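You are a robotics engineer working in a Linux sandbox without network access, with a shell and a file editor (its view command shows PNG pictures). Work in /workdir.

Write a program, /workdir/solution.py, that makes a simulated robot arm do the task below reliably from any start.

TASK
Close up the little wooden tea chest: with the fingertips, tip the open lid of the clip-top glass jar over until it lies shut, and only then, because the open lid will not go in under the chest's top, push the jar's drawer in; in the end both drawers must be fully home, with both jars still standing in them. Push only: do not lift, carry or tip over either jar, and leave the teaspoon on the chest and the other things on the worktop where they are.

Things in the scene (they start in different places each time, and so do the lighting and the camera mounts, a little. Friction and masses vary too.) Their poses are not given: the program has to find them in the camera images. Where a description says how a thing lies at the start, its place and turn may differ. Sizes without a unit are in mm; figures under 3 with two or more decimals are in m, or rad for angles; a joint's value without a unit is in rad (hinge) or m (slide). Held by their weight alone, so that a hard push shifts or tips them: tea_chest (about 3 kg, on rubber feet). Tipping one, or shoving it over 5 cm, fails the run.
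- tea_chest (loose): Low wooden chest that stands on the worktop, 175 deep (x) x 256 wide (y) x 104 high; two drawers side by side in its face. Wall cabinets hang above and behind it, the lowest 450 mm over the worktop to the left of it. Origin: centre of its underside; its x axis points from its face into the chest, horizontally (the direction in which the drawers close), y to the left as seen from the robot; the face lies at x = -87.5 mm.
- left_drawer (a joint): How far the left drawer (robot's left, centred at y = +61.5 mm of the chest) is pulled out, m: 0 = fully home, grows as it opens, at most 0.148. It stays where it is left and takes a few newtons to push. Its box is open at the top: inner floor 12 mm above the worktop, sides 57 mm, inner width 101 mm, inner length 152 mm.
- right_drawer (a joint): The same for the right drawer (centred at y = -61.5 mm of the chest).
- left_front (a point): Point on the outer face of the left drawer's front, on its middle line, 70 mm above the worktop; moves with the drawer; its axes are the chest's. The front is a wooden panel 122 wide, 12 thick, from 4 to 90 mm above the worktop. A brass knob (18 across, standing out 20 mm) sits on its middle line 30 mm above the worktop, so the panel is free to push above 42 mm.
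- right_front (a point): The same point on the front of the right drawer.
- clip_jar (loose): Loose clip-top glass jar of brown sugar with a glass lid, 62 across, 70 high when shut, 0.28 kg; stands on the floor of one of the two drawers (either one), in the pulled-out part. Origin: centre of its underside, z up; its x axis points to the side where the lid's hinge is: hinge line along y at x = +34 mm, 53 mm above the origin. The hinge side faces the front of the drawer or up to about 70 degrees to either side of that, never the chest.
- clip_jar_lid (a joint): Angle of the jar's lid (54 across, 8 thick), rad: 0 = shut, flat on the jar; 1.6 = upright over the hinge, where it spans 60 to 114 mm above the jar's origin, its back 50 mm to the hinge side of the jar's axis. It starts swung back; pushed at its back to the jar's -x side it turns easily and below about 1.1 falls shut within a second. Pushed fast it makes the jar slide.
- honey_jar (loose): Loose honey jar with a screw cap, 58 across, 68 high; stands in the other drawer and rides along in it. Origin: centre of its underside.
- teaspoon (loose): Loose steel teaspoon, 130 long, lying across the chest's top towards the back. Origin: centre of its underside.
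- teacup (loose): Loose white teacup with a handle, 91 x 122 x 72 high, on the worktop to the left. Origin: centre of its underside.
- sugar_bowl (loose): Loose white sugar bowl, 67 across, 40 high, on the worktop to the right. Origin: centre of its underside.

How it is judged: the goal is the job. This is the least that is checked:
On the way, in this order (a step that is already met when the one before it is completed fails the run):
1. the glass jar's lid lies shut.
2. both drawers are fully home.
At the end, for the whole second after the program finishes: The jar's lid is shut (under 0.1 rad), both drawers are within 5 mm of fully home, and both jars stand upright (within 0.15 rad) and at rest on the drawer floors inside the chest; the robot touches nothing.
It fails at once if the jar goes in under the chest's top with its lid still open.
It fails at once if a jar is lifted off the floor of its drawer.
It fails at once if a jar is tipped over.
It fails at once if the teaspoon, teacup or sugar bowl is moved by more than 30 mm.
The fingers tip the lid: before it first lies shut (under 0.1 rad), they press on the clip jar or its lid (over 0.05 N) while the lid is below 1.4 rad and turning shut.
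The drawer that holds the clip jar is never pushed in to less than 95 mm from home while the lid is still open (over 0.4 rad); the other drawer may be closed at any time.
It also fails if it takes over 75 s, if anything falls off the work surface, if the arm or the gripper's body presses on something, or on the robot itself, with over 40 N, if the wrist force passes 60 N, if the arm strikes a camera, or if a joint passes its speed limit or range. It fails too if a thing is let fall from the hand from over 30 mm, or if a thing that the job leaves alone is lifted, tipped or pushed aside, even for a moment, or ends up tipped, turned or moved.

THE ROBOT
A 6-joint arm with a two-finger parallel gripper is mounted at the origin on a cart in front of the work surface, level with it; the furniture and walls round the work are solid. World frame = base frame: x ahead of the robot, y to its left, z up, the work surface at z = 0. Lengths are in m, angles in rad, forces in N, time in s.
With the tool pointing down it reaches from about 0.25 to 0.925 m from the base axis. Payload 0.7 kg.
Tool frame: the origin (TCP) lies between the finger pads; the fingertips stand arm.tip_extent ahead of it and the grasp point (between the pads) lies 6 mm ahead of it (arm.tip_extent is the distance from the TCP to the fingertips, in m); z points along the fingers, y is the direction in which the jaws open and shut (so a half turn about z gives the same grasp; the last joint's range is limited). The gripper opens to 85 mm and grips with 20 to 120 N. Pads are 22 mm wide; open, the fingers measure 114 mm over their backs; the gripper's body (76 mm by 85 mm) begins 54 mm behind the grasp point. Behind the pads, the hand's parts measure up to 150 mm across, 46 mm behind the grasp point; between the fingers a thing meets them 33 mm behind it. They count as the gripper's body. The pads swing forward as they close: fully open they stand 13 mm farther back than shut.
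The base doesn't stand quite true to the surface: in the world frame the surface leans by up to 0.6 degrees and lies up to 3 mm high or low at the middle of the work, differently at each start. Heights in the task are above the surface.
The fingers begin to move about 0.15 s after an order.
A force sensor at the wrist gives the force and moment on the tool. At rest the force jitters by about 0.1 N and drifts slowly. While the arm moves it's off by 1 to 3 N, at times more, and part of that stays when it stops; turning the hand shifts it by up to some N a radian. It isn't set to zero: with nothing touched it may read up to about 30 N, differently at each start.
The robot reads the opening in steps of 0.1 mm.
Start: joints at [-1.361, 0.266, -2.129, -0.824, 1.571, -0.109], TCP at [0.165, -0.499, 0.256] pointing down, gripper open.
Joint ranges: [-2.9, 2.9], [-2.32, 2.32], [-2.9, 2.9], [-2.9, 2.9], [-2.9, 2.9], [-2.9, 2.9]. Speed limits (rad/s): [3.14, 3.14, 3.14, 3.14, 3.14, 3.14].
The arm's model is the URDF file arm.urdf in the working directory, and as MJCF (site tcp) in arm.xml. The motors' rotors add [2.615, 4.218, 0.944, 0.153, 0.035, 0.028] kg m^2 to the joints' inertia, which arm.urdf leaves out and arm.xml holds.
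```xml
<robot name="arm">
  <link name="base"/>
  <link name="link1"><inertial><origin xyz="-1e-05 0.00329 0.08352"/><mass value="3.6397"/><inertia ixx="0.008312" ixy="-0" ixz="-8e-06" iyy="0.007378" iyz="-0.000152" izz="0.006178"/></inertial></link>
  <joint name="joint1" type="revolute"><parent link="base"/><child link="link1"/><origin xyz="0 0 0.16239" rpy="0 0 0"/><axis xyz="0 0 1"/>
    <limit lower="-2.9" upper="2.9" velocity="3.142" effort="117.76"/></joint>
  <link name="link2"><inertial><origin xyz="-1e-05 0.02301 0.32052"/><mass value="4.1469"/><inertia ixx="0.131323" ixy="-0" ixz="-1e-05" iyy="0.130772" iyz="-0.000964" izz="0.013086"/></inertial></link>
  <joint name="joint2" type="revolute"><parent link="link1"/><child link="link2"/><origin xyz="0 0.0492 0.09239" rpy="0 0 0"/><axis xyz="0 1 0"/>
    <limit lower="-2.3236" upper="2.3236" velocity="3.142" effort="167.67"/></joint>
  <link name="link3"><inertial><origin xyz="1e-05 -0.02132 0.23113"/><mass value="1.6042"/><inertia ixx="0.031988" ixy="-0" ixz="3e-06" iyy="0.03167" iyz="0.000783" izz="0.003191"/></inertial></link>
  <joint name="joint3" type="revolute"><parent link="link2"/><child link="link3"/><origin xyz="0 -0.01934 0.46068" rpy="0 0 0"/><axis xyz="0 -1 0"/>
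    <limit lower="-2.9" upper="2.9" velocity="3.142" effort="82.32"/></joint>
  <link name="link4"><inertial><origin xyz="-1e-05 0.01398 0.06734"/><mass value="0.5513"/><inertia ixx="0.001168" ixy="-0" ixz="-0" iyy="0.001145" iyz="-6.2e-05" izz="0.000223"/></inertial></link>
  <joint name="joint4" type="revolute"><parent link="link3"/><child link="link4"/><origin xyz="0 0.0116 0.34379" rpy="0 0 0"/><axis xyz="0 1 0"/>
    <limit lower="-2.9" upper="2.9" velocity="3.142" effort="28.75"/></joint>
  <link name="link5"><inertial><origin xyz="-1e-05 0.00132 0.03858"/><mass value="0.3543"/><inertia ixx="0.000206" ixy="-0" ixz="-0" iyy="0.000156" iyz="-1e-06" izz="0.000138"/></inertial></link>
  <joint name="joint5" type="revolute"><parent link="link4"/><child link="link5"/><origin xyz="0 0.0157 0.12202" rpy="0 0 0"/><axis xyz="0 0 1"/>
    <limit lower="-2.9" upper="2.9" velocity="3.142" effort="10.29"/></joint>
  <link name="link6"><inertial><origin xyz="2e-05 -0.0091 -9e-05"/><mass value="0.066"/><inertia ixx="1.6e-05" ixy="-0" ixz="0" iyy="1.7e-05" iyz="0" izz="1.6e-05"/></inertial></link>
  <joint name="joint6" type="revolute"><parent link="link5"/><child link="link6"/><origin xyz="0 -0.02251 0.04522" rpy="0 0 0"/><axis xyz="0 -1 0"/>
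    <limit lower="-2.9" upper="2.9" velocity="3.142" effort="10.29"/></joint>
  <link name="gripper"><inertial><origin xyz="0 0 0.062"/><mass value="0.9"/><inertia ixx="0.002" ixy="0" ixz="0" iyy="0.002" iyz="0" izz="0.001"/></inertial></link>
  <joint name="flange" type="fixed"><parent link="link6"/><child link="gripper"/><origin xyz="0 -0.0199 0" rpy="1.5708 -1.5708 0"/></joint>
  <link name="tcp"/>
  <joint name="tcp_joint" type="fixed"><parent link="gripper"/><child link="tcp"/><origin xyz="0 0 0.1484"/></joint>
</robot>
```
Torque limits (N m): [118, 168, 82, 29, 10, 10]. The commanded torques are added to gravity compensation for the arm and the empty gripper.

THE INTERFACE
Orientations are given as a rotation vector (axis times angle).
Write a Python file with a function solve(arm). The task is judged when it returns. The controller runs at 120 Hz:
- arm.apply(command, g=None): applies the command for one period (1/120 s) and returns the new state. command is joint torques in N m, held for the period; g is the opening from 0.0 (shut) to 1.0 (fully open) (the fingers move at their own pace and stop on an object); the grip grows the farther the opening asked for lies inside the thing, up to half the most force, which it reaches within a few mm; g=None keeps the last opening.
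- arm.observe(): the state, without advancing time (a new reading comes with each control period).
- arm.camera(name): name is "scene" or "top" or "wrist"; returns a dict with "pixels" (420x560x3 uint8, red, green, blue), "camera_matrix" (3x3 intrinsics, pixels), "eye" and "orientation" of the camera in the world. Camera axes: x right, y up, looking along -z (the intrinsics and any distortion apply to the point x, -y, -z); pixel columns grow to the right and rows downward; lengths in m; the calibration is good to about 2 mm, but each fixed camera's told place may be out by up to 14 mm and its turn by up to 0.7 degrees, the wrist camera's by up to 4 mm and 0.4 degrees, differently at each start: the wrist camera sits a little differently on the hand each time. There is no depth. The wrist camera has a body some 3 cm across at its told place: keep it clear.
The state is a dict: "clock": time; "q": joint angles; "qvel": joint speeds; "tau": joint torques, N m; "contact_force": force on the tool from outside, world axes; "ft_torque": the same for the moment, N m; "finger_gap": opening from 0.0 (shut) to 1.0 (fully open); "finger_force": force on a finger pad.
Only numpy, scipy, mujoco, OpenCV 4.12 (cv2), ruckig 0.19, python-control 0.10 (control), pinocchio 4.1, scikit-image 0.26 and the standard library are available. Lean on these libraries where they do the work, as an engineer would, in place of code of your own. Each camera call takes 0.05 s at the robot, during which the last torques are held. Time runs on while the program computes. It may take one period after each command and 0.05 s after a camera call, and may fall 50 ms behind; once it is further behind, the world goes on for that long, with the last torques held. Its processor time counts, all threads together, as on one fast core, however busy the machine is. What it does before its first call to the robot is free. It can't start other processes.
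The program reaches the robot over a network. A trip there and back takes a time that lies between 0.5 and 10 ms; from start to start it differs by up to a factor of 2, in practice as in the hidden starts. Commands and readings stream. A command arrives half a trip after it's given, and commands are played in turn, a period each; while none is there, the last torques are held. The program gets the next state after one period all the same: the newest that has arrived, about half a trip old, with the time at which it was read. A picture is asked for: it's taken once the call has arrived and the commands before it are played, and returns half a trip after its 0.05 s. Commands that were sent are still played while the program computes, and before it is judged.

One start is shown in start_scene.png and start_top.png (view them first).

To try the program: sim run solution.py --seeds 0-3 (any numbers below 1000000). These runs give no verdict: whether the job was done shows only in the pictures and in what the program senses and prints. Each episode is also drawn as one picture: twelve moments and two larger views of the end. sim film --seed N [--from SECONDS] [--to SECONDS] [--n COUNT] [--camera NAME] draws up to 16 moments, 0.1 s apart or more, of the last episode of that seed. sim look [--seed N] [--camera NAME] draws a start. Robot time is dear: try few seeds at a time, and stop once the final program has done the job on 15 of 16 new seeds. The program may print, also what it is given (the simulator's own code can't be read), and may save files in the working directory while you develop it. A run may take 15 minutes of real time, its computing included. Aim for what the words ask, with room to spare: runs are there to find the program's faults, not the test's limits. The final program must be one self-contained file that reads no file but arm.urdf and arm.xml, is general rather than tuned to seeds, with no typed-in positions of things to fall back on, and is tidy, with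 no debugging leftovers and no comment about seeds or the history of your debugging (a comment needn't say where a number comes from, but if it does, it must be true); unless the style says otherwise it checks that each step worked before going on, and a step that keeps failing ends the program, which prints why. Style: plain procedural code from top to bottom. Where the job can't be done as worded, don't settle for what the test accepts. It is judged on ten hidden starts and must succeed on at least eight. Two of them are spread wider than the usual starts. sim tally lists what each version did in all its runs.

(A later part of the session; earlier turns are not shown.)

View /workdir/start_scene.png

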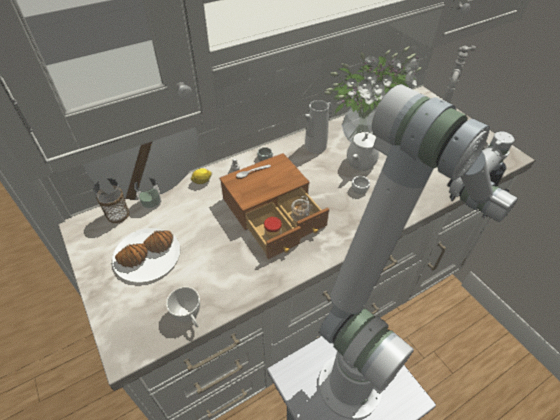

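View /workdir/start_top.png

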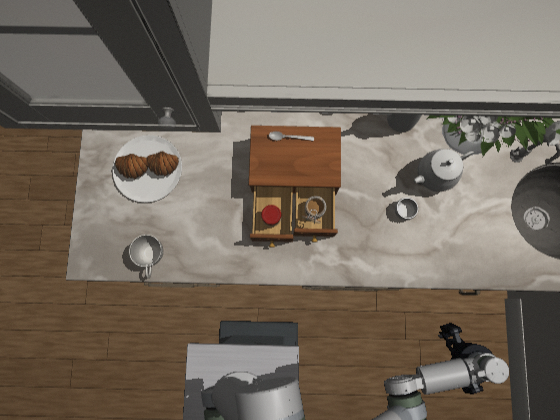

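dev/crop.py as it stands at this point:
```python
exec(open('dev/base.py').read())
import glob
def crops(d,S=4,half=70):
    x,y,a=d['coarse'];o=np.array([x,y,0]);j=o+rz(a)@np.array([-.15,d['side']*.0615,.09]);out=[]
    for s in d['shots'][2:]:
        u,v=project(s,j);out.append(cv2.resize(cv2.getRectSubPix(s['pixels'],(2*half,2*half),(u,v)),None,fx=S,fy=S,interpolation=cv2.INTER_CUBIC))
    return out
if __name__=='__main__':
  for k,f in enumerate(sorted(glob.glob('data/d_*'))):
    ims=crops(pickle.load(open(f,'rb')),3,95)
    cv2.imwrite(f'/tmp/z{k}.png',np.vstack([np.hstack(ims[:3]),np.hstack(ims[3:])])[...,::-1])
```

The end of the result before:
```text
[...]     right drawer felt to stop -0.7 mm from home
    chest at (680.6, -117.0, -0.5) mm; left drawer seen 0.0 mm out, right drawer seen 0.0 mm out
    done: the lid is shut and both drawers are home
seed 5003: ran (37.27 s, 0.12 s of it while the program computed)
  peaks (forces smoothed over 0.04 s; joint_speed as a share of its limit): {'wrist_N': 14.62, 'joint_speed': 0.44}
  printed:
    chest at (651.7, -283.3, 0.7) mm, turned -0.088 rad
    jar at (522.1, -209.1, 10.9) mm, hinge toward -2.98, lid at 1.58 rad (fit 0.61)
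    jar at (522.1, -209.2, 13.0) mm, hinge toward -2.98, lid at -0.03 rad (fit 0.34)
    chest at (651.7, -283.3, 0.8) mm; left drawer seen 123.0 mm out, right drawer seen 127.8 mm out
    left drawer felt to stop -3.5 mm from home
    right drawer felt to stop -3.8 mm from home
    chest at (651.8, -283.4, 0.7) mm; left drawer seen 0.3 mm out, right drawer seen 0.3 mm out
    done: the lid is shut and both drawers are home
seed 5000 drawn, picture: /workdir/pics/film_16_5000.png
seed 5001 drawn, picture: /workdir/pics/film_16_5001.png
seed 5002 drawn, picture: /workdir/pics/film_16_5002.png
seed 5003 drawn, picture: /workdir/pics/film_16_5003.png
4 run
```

```bash
cd /workdir; sim run solution.py --seeds 5004-5009
```

```text
seed 5004: ran (36.75 s, 0.12 s of it while the program computed)
  peaks (forces smoothed over 0.04 s; joint_speed as a share of its limit): {'wrist_N': 13.93, 'joint_speed': 0.3}
  printed:
    chest at (630.0, -188.9, 0.9) mm, turned 0.058 rad
    jar at (489.3, -136.0, 10.4) mm, hinge toward 3.05, lid at 1.55 rad (fit 0.71)
    jar at (489.2, -135.9, 12.9) mm, hinge toward 3.05, lid at -0.03 rad (fit 0.41)
    chest at (630.0, -188.8, 0.9) mm; left drawer seen 115.3 mm out, right drawer seen 121.5 mm out
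    left drawer felt to stop -2.7 mm from home
    right drawer felt to stop -2.2 mm from home
    chest at (630.0, -188.9, 1.0) mm; left drawer seen 0.0 mm out, right drawer seen 0.0 mm out
    done: the lid is shut and both drawers are home
seed 5005: ran (37.67 s, 0.06 s of it while the program computed)
  peaks (forces smoothed over 0.04 s; joint_speed as a share of its limit): {'wrist_N': 14.66, 'joint_speed': 0.49}
  printed:
    chest at (669.1, -183.0, 3.1) mm, turned 0.029 rad
    jar at (530.4, -247.6, 13.2) mm, hinge toward -2.12, lid at 1.65 rad (fit 0.69)
    jar at (530.2, -247.6, 15.5) mm, hinge toward -2.12, lid at -0.02 rad (fit 0.39)
    chest at (669.1, -183.0, 3.2) mm; left drawer seen 133.0 mm out, right drawer seen 125.0 mm out
    left drawer felt to stop 1.0 mm from home
    right drawer felt to stop 1.1 mm from home
    chest at (669.1, -183.0, 3.1) mm; left drawer seen 0.3 mm out, right drawer seen 0.3 mm out
    done: the lid is shut and both drawers are home
seed 5006: ran (38.47 s, 0.06 s of it while the program computed)
  peaks (forces smoothed over 0.04 s; joint_speed as a share of its limit): {'wrist_N': 14.29, 'joint_speed': 0.5}
  printed:
    chest at (643.5, -243.8, -1.0) mm, turned -0.022 rad
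    jar at (512.0, -181.1, 9.0) mm, hinge toward -1.97, lid at 1.54 rad (fit 0.64)
    jar at (511.9, -181.0, 10.4) mm, hinge toward -1.97, lid at -0.02 rad (fit 0.40)
    chest at (643.4, -243.9, -1.1) mm; left drawer seen 123.3 mm out, right drawer seen 127.3 mm out
    left drawer felt to stop -4.9 mm from home
    right drawer felt to stop -5.0 mm from home
    chest at (643.6, -243.8, -0.9) mm; left drawer seen 0.3 mm out, right drawer seen 0.3 mm out
    done: the lid is shut and both drawers are home
seed 5007: ran (37.09 s, 0.06 s of it while the program computed)
  peaks (forces smoothed over 0.04 s; joint_speed as a share of its limit): {'wrist_N': 14.08, 'joint_speed': 0.49}
  printed:
    chest at (636.0, -200.3, 1.9) mm, turned 0.023 rad
    jar at (498.3, -263.9, 12.3) mm, hinge toward -2.10, lid at 1.51 rad (fit 0.53)
    jar at (498.0, -264.1, 13.9) mm, hinge toward -2.10, lid at -0.02 rad (fit 0.34)
    chest at (635.9, -200.3, 1.9) mm; left drawer seen 115.8 mm out, right drawer seen 115.3 mm out
    left drawer felt to stop -1.2 mm from home
    right drawer felt to stop -1.4 mm from home
    chest at (635.8, -200.3, 1.7) mm; left drawer seen 0.0 mm out, right drawer seen 0.0 mm out
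    done: the lid is shut and both drawers are home
seed 5008: ran (37.21 s, 0.05 s of it while the program computed)
  peaks (forces smoothed over 0.04 s; joint_speed as a share of its limit): {'wrist_N': 14.21, 'joint_speed': 0.52}
  printed:
    chest at (663.6, -134.5, -0.4) mm, turned 0.068 rad
    jar at (526.2, -83.9, 9.0) mm, hinge toward -2.18, lid at 1.56 rad (fit 0.69)
    jar at (526.2, -84.0, 11.0) mm, hinge toward -2.17, lid at -0.02 rad (fit 0.36)
    chest at (663.6, -134.6, -0.4) mm; left drawer seen 113.5 mm out, right drawer seen 120.5 mm out
    left drawer felt to stop 0.1 mm from home
    right drawer felt to stop -0.3 mm from home
    chest at (663.7, -134.6, -0.0) mm; left drawer seen 0.0 mm out, right drawer seen 0.0 mm out
    done: the lid is shut and both drawers are home
seed 5009: ran (36.34 s, 0.05 s of it while the program computed)
  peaks (forces smoothed over 0.04 s; joint_speed as a share of its limit): {'wrist_N': 14.48, 'joint_speed': 0.36}
  printed:
    chest at (657.0, -210.7, -0.1) mm, turned -0.086 rad
    jar at (522.1, -134.1, 9.4) mm, hinge toward 3.07, lid at 1.56 rad (fit 0.70)
    jar at (522.1, -134.1, 11.2) mm, hinge toward 3.08, lid at -0.02 rad (fit 0.39)
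    chest at (656.8, -210.7, 0.1) mm; left drawer seen 121.5 mm out, right drawer seen 116.8 mm out
    left drawer felt to stop 0.6 mm from home
    right drawer felt to stop 0.5 mm from home
    chest at (657.0, -210.6, -0.1) mm; left drawer seen 0.3 mm out, right drawer seen 0.3 mm out
    done: the lid is shut and both drawers are home
seed 5004 drawn, picture: /workdir/pics/film_22_5004.png
seed 5005 drawn, picture: /workdir/pics/film_22_5005.png
seed 5006 drawn, picture: /workdir/pics/film_22_5006.png
seed 5007 drawn, picture: /workdir/pics/film_22_5007.png
seed 5008 drawn, picture: /workdir/pics/film_22_5008.png
seed 5009 drawn, picture: /workdir/pics/film_22_5009.png
6 run
```

```bash
cd /workdir; sim run solution.py --seeds 5010-5015; python - <<'E'
import cv2,glob,numpy as np
T=[]
for s in range(5000,5016):
    im=cv2.imread(glob.glob(f'pics/film_*_{s}.png')[0]);h=im.shape[0]
    a=cv2.resize(im[h-450:,:],(800,300),interpolation=cv2.INTER_AREA)
    T.append(cv2.putText(a,str(s),(5,290),0,.8,(0,255,255),2))
for k in range(2):cv2.imwrite(f'/tmp/z{k}.png',np.vstack([np.hstack(T[i:i+2]) for i in range(8*k,8*k+8,2)]))
E
sim tally
```

View /tmp/z0.png

View /tmp/z1.png

```text
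seed 5010: ran (37.7 s, 0.06 s of it while the program computed)
  peaks (forces smoothed over 0.04 s; joint_speed as a share of its limit): {'wrist_N': 14.44, 'joint_speed': 0.36}
  printed:
    chest at (619.6, -241.7, 5.8) mm, turned -0.181 rad
    jar at (485.3, -156.6, 16.3) mm, hinge toward 2.74, lid at 1.70 rad (fit 0.69)
    jar at (485.6, -156.5, 17.9) mm, hinge toward 2.74, lid at -0.03 rad (fit 0.38)
    chest at (619.7, -241.6, 5.6) mm; left drawer seen 133.3 mm out, right drawer seen 126.5 mm out
    left drawer felt to stop -4.2 mm from home
    right drawer felt to stop -4.7 mm from home
    chest at (619.6, -241.6, 5.9) mm; left drawer seen 0.3 mm out, right drawer seen 0.3 mm out
    done: the lid is shut and both drawers are home
seed 5011: ran (38.04 s, 0.06 s of it while the program computed)
  peaks (forces smoothed over 0.04 s; joint_speed as a share of its limit): {'wrist_N': 14.3, 'joint_speed': 0.5}
  printed:
    chest at (639.3, -301.7, 0.8) mm, turned -0.125 rad
    jar at (509.0, -222.6, 10.7) mm, hinge toward -2.09, lid at 1.67 rad (fit 0.74)
    jar at (509.6, -221.3, 12.6) mm, hinge toward -2.09, lid at -0.01 rad (fit 0.37)
    chest at (639.3, -301.7, 0.9) mm; left drawer seen 133.5 mm out, right drawer seen 119.3 mm out
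    left drawer felt to stop -0.8 mm from home
    right drawer felt to stop -1.1 mm from home
    chest at (639.3, -301.7, 0.9) mm; left drawer seen 0.3 mm out, right drawer seen 0.3 mm out
    done: the lid is shut and both drawers are home
seed 5012: ran (38.39 s, 0.12 s of it while the program computed)
  peaks (forces smoothed over 0.04 s; joint_speed as a share of its limit): {'wrist_N': 14.16, 'joint_speed': 0.56}
  printed:
    chest at (668.3, -82.6, -3.8) mm, turned -0.020 rad
    jar at (531.4, -143.6, 6.4) mm, hinge toward 2.22, lid at 1.57 rad (fit 0.68)
    jar at (531.3, -143.6, 8.2) mm, hinge toward 2.22, lid at -0.02 rad (fit 0.41)
    chest at (668.3, -82.5, -3.7) mm; left drawer seen 123.5 mm out, right drawer seen 124.0 mm out
    left drawer felt to stop -2.9 mm from home
    right drawer felt to stop -2.8 mm from home
    chest at (668.4, -82.4, -3.6) mm; left drawer seen 0.3 mm out, right drawer seen 0.3 mm out
    done: the lid is shut and both drawers are home
seed 5013: ran (37.21 s, 0.07 s of it while the program computed)
  peaks (forces smoothed over 0.04 s; joint_speed as a share of its limit): {'wrist_N': 15.05, 'joint_speed': 0.42}
  printed:
    chest at (659.9, -181.6, 6.1) mm, turned -0.116 rad
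    jar at (514.3, -223.3, 15.5) mm, hinge toward 2.55, lid at 1.52 rad (fit 0.73)
    jar at (514.3, -223.2, 17.2) mm, hinge toward 2.54, lid at -0.02 rad (fit 0.38)
    chest at (659.9, -181.7, 5.9) mm; left drawer seen 122.5 mm out, right drawer seen 116.8 mm out
    left drawer felt to stop -3.6 mm from home
    right drawer felt to stop -3.8 mm from home
    chest at (660.0, -181.7, 6.2) mm; left drawer seen 0.0 mm out, right drawer seen 0.0 mm out
    done: the lid is shut and both drawers are home
seed 5014: ran (37.57 s, 0.05 s of it while the program computed)
  peaks (forces smoothed over 0.04 s; joint_speed as a share of its limit): {'wrist_N': 14.43, 'joint_speed': 0.48}
  printed:
    chest at (631.4, -208.5, 1.6) mm, turned 0.011 rad
    jar at (470.9, -275.2, 12.0) mm, hinge toward -0.62, lid at 1.73 rad (fit 0.60)
    jar at (470.8, -275.1, 14.4) mm, hinge toward -0.61, lid at -0.02 rad (fit 0.37)
    chest at (631.6, -208.5, 1.6) mm; left drawer seen 129.3 mm out, right drawer seen 132.8 mm out
    left drawer felt to stop 0.9 mm from home
    right drawer felt to stop 0.3 mm from home
    chest at (631.3, -208.5, 1.7) mm; left drawer seen 0.0 mm out, right drawer seen 0.0 mm out
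    done: the lid is shut and both drawers are home
seed 5015: ran (37.5 s)
  peaks (forces smoothed over 0.04 s; joint_speed as a share of its limit): {'wrist_N': 14.33, 'joint_speed': 0.41}
  printed:
    chest at (596.7, -280.7, 2.9) mm, turned -0.034 rad
    jar at (455.5, -338.5, 12.2) mm, hinge toward 2.60, lid at 1.71 rad (fit 0.72)
    jar at (455.5, -338.3, 13.5) mm, hinge toward 2.59, lid at -0.00 rad (fit 0.37)
    chest at (596.7, -280.8, 3.0) mm; left drawer seen 121.5 mm out, right drawer seen 148.0 mm out
    left drawer felt to stop -0.7 mm from home
    right drawer felt to stop -1.3 mm from home
    chest at (596.8, -280.8, 3.2) mm; left drawer seen 0.0 mm out, right drawer seen 0.3 mm out
    done: the lid is shut and both drawers are home
seed 5010 drawn, picture: /workdir/pics/film_28_5010.png
seed 5011 drawn, picture: /workdir/pics/film_28_5011.png
seed 5012 drawn, picture: /workdir/pics/film_28_5012.png
seed 5013 drawn, picture: /workdir/pics/film_28_5013.png
seed 5014 drawn, picture: /workdir/pics/film_28_5014.png
seed 5015 drawn, picture: /workdir/pics/film_28_5015.png
6 run
version 1, dev/p0.py: 1 runs, on seeds 1; peak wrist force 0 N, highest fall 0 mm, largest shift of a thing to be left alone 0 mm
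version 2, dev/p1.py: 2 runs, on seeds 2-3; peak wrist force 1 N, highest fall 0 mm, largest shift of a thing to be left alone 0 mm
version 3, dev/rec.py: 1 runs, on seeds 3; peak wrist force 14 N, highest fall 0 mm, largest shift of a thing to be left alone 0 mm
version 4, dev/rec.py: 3 runs, on seeds 2-4; peak wrist force 15 N, highest fall 0 mm, largest shift of a thing to be left alone 0 mm
version 5, dev/rec.py: 5 runs, on seeds 10,20,22-24; peak wrist force 15 N, highest fall 0 mm, largest shift of a thing to be left alone 0 mm
version 6, solution.py as it stands: 16 runs, on seeds 5000-5015; peak wrist force 15 N, highest fall 0 mm, largest shift of a thing to be left alone 0 mm
```

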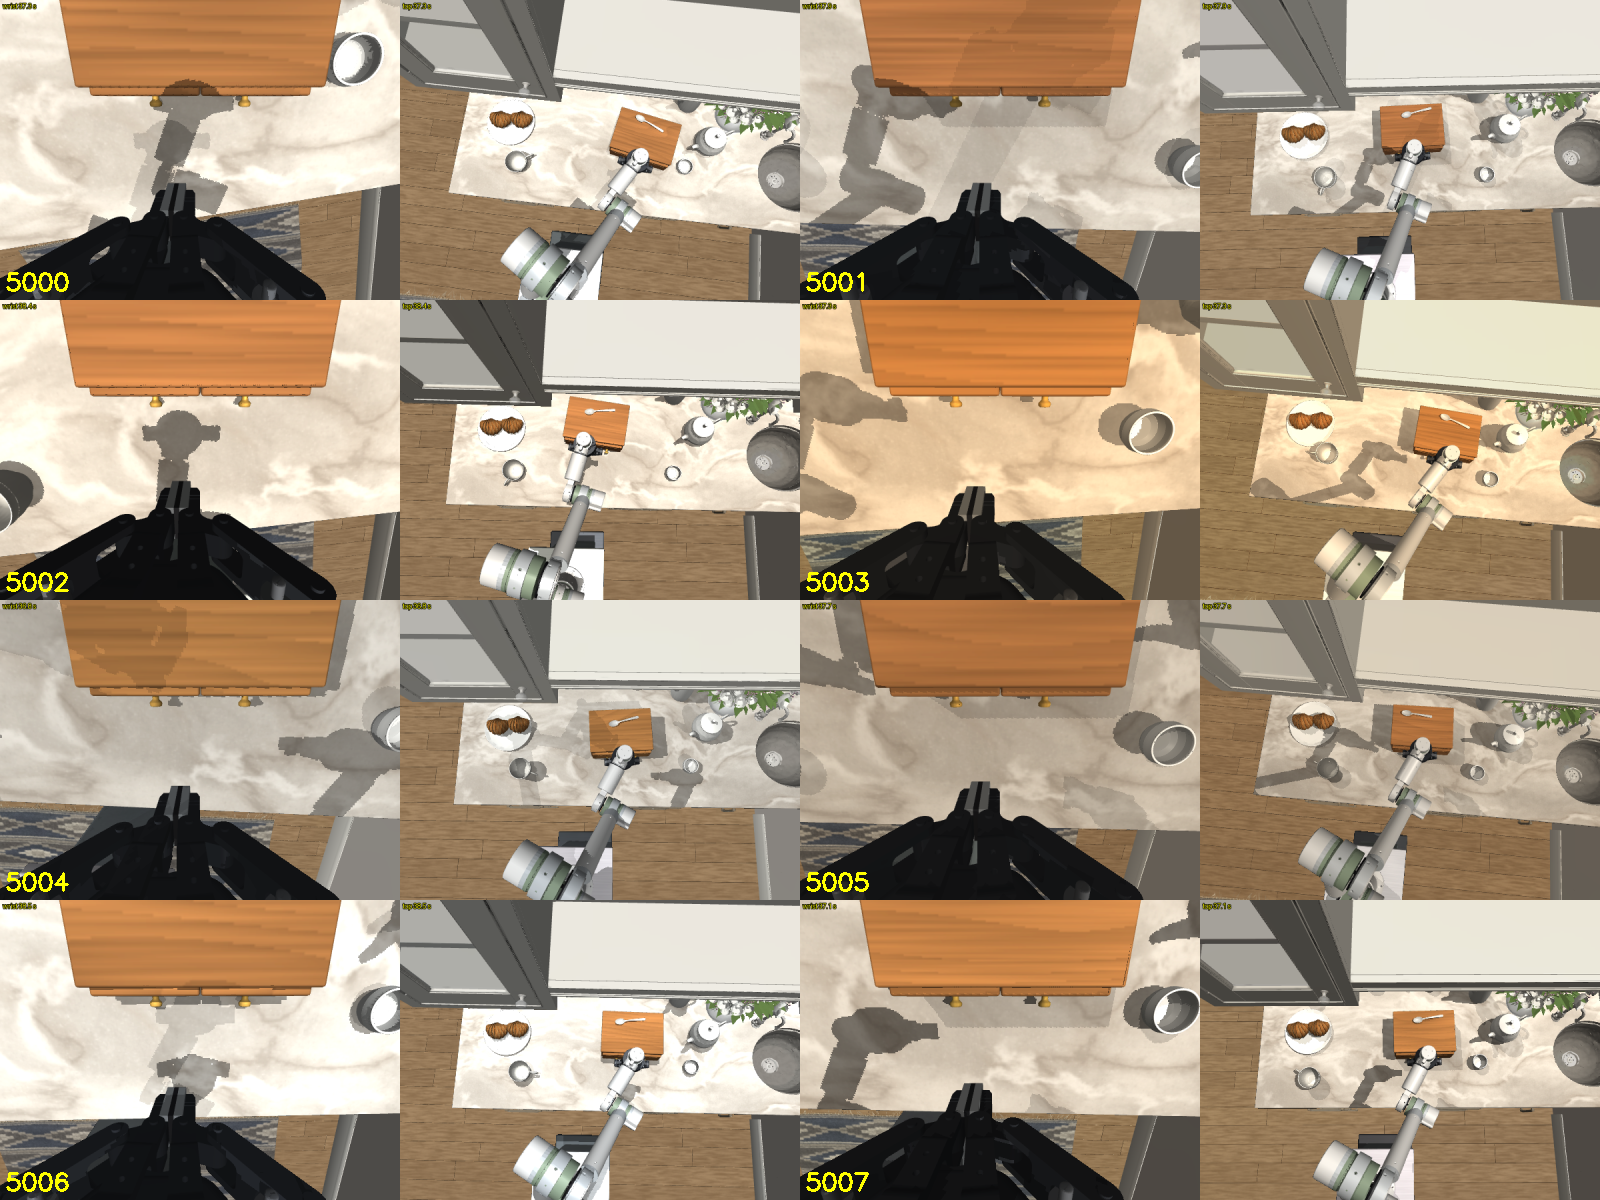

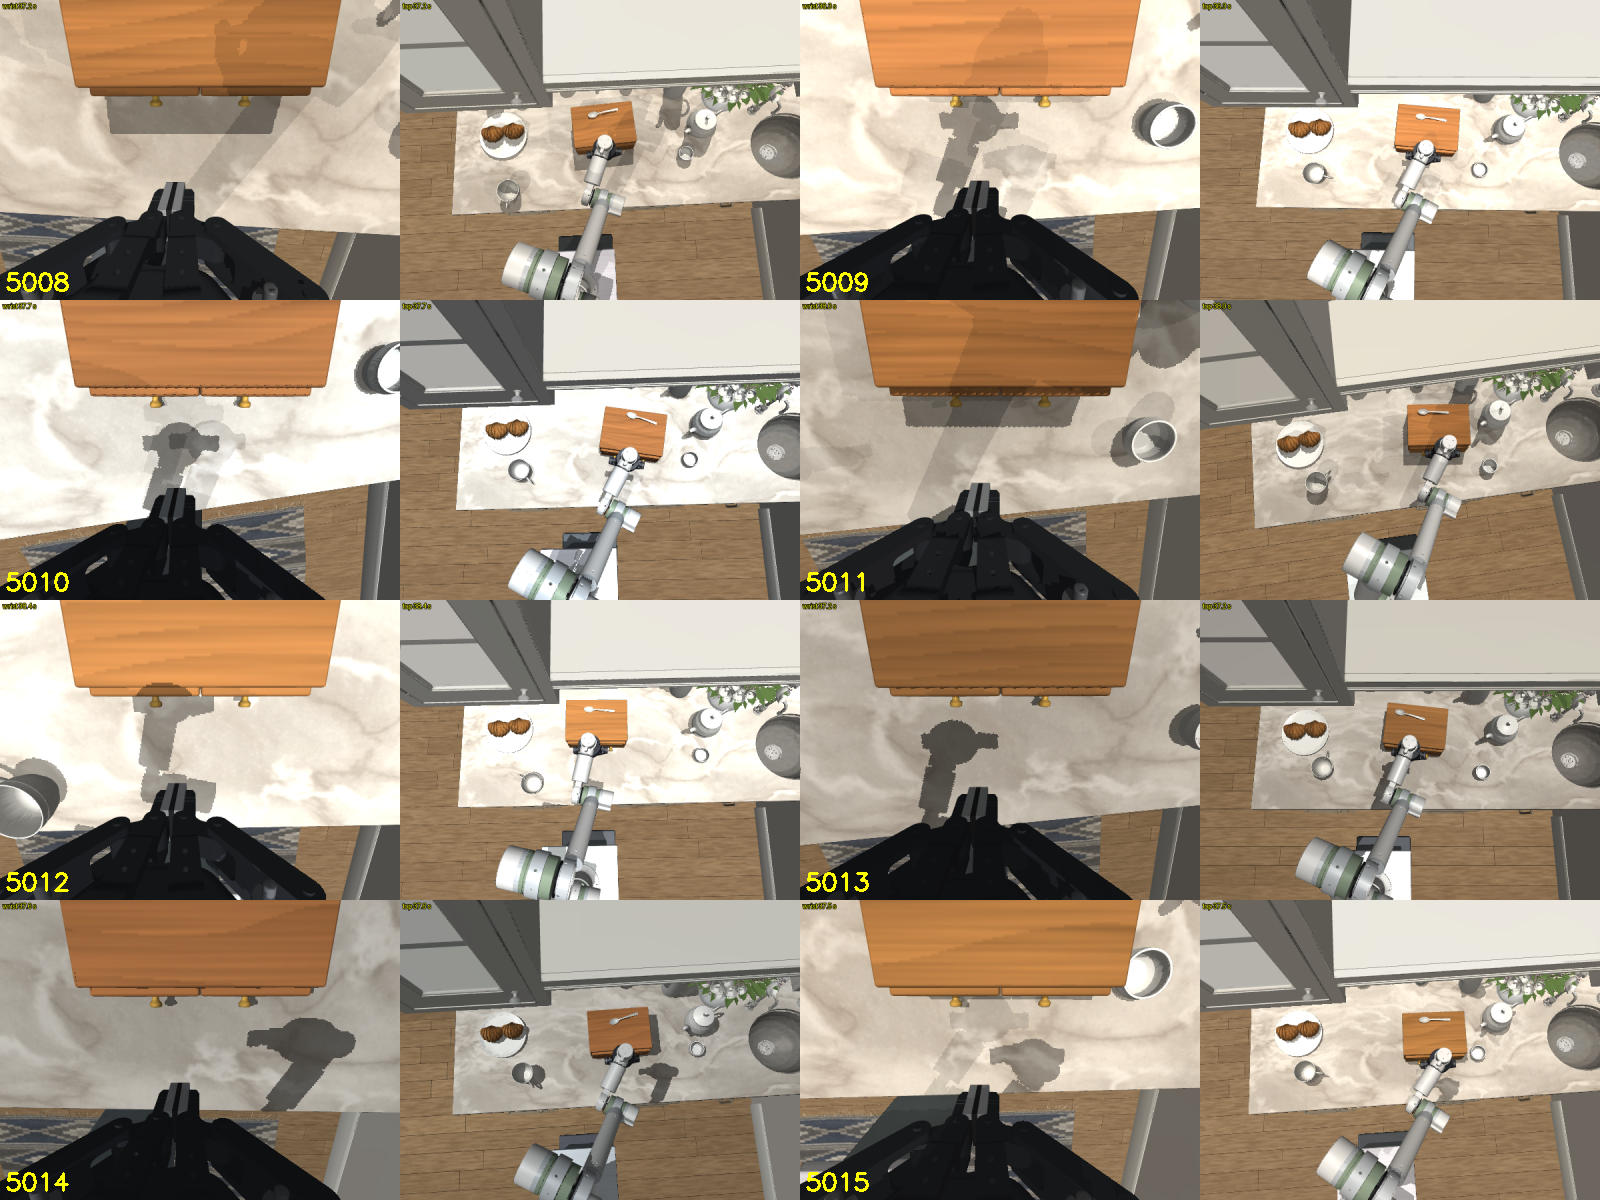

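```bash
cd /workdir; sim film --seed 5011 --from 19.5 --to 34.5 --n 16 --camera wrist | sed 's/picture: //' | xargs -I{} cp {} /tmp/z.png; rm -rf __pycache__ dev/__pycache__
```

View /tmp/z.png

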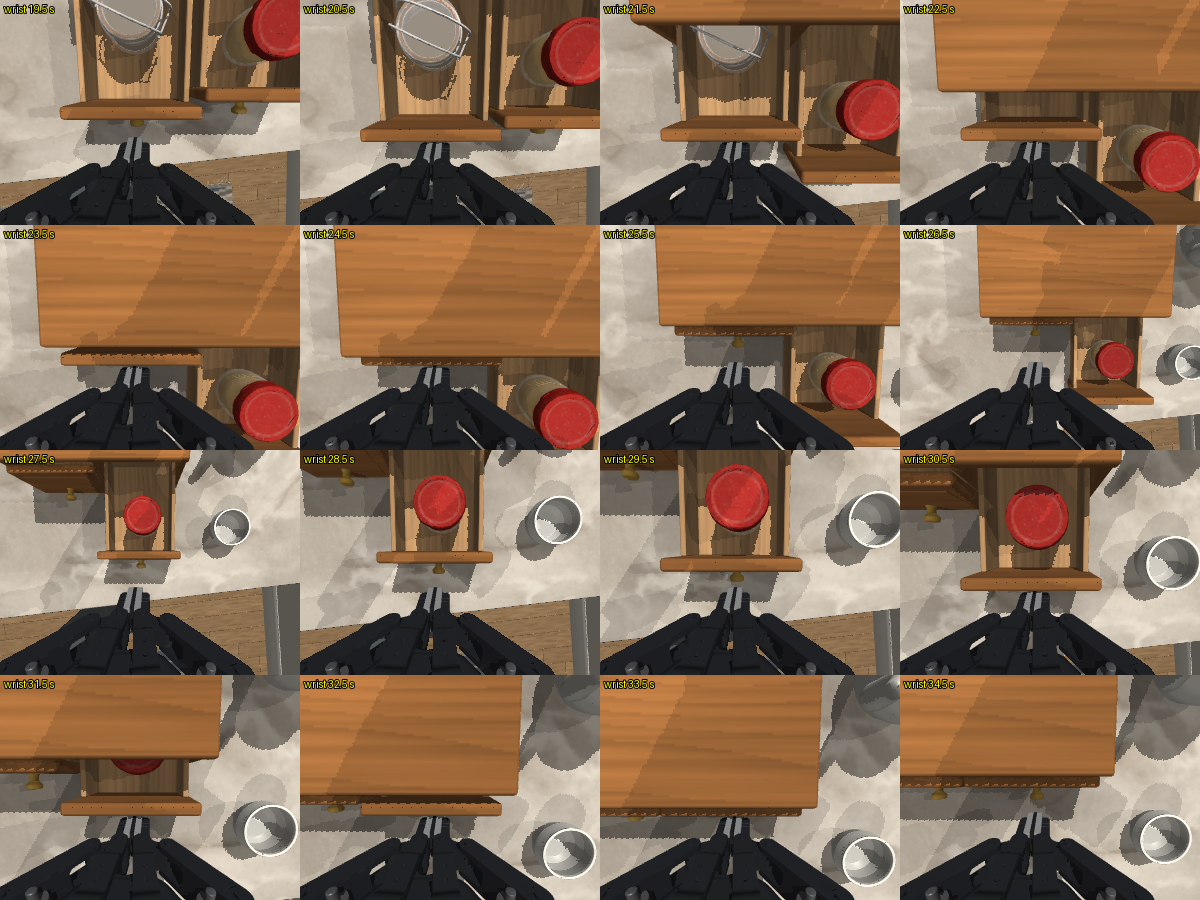

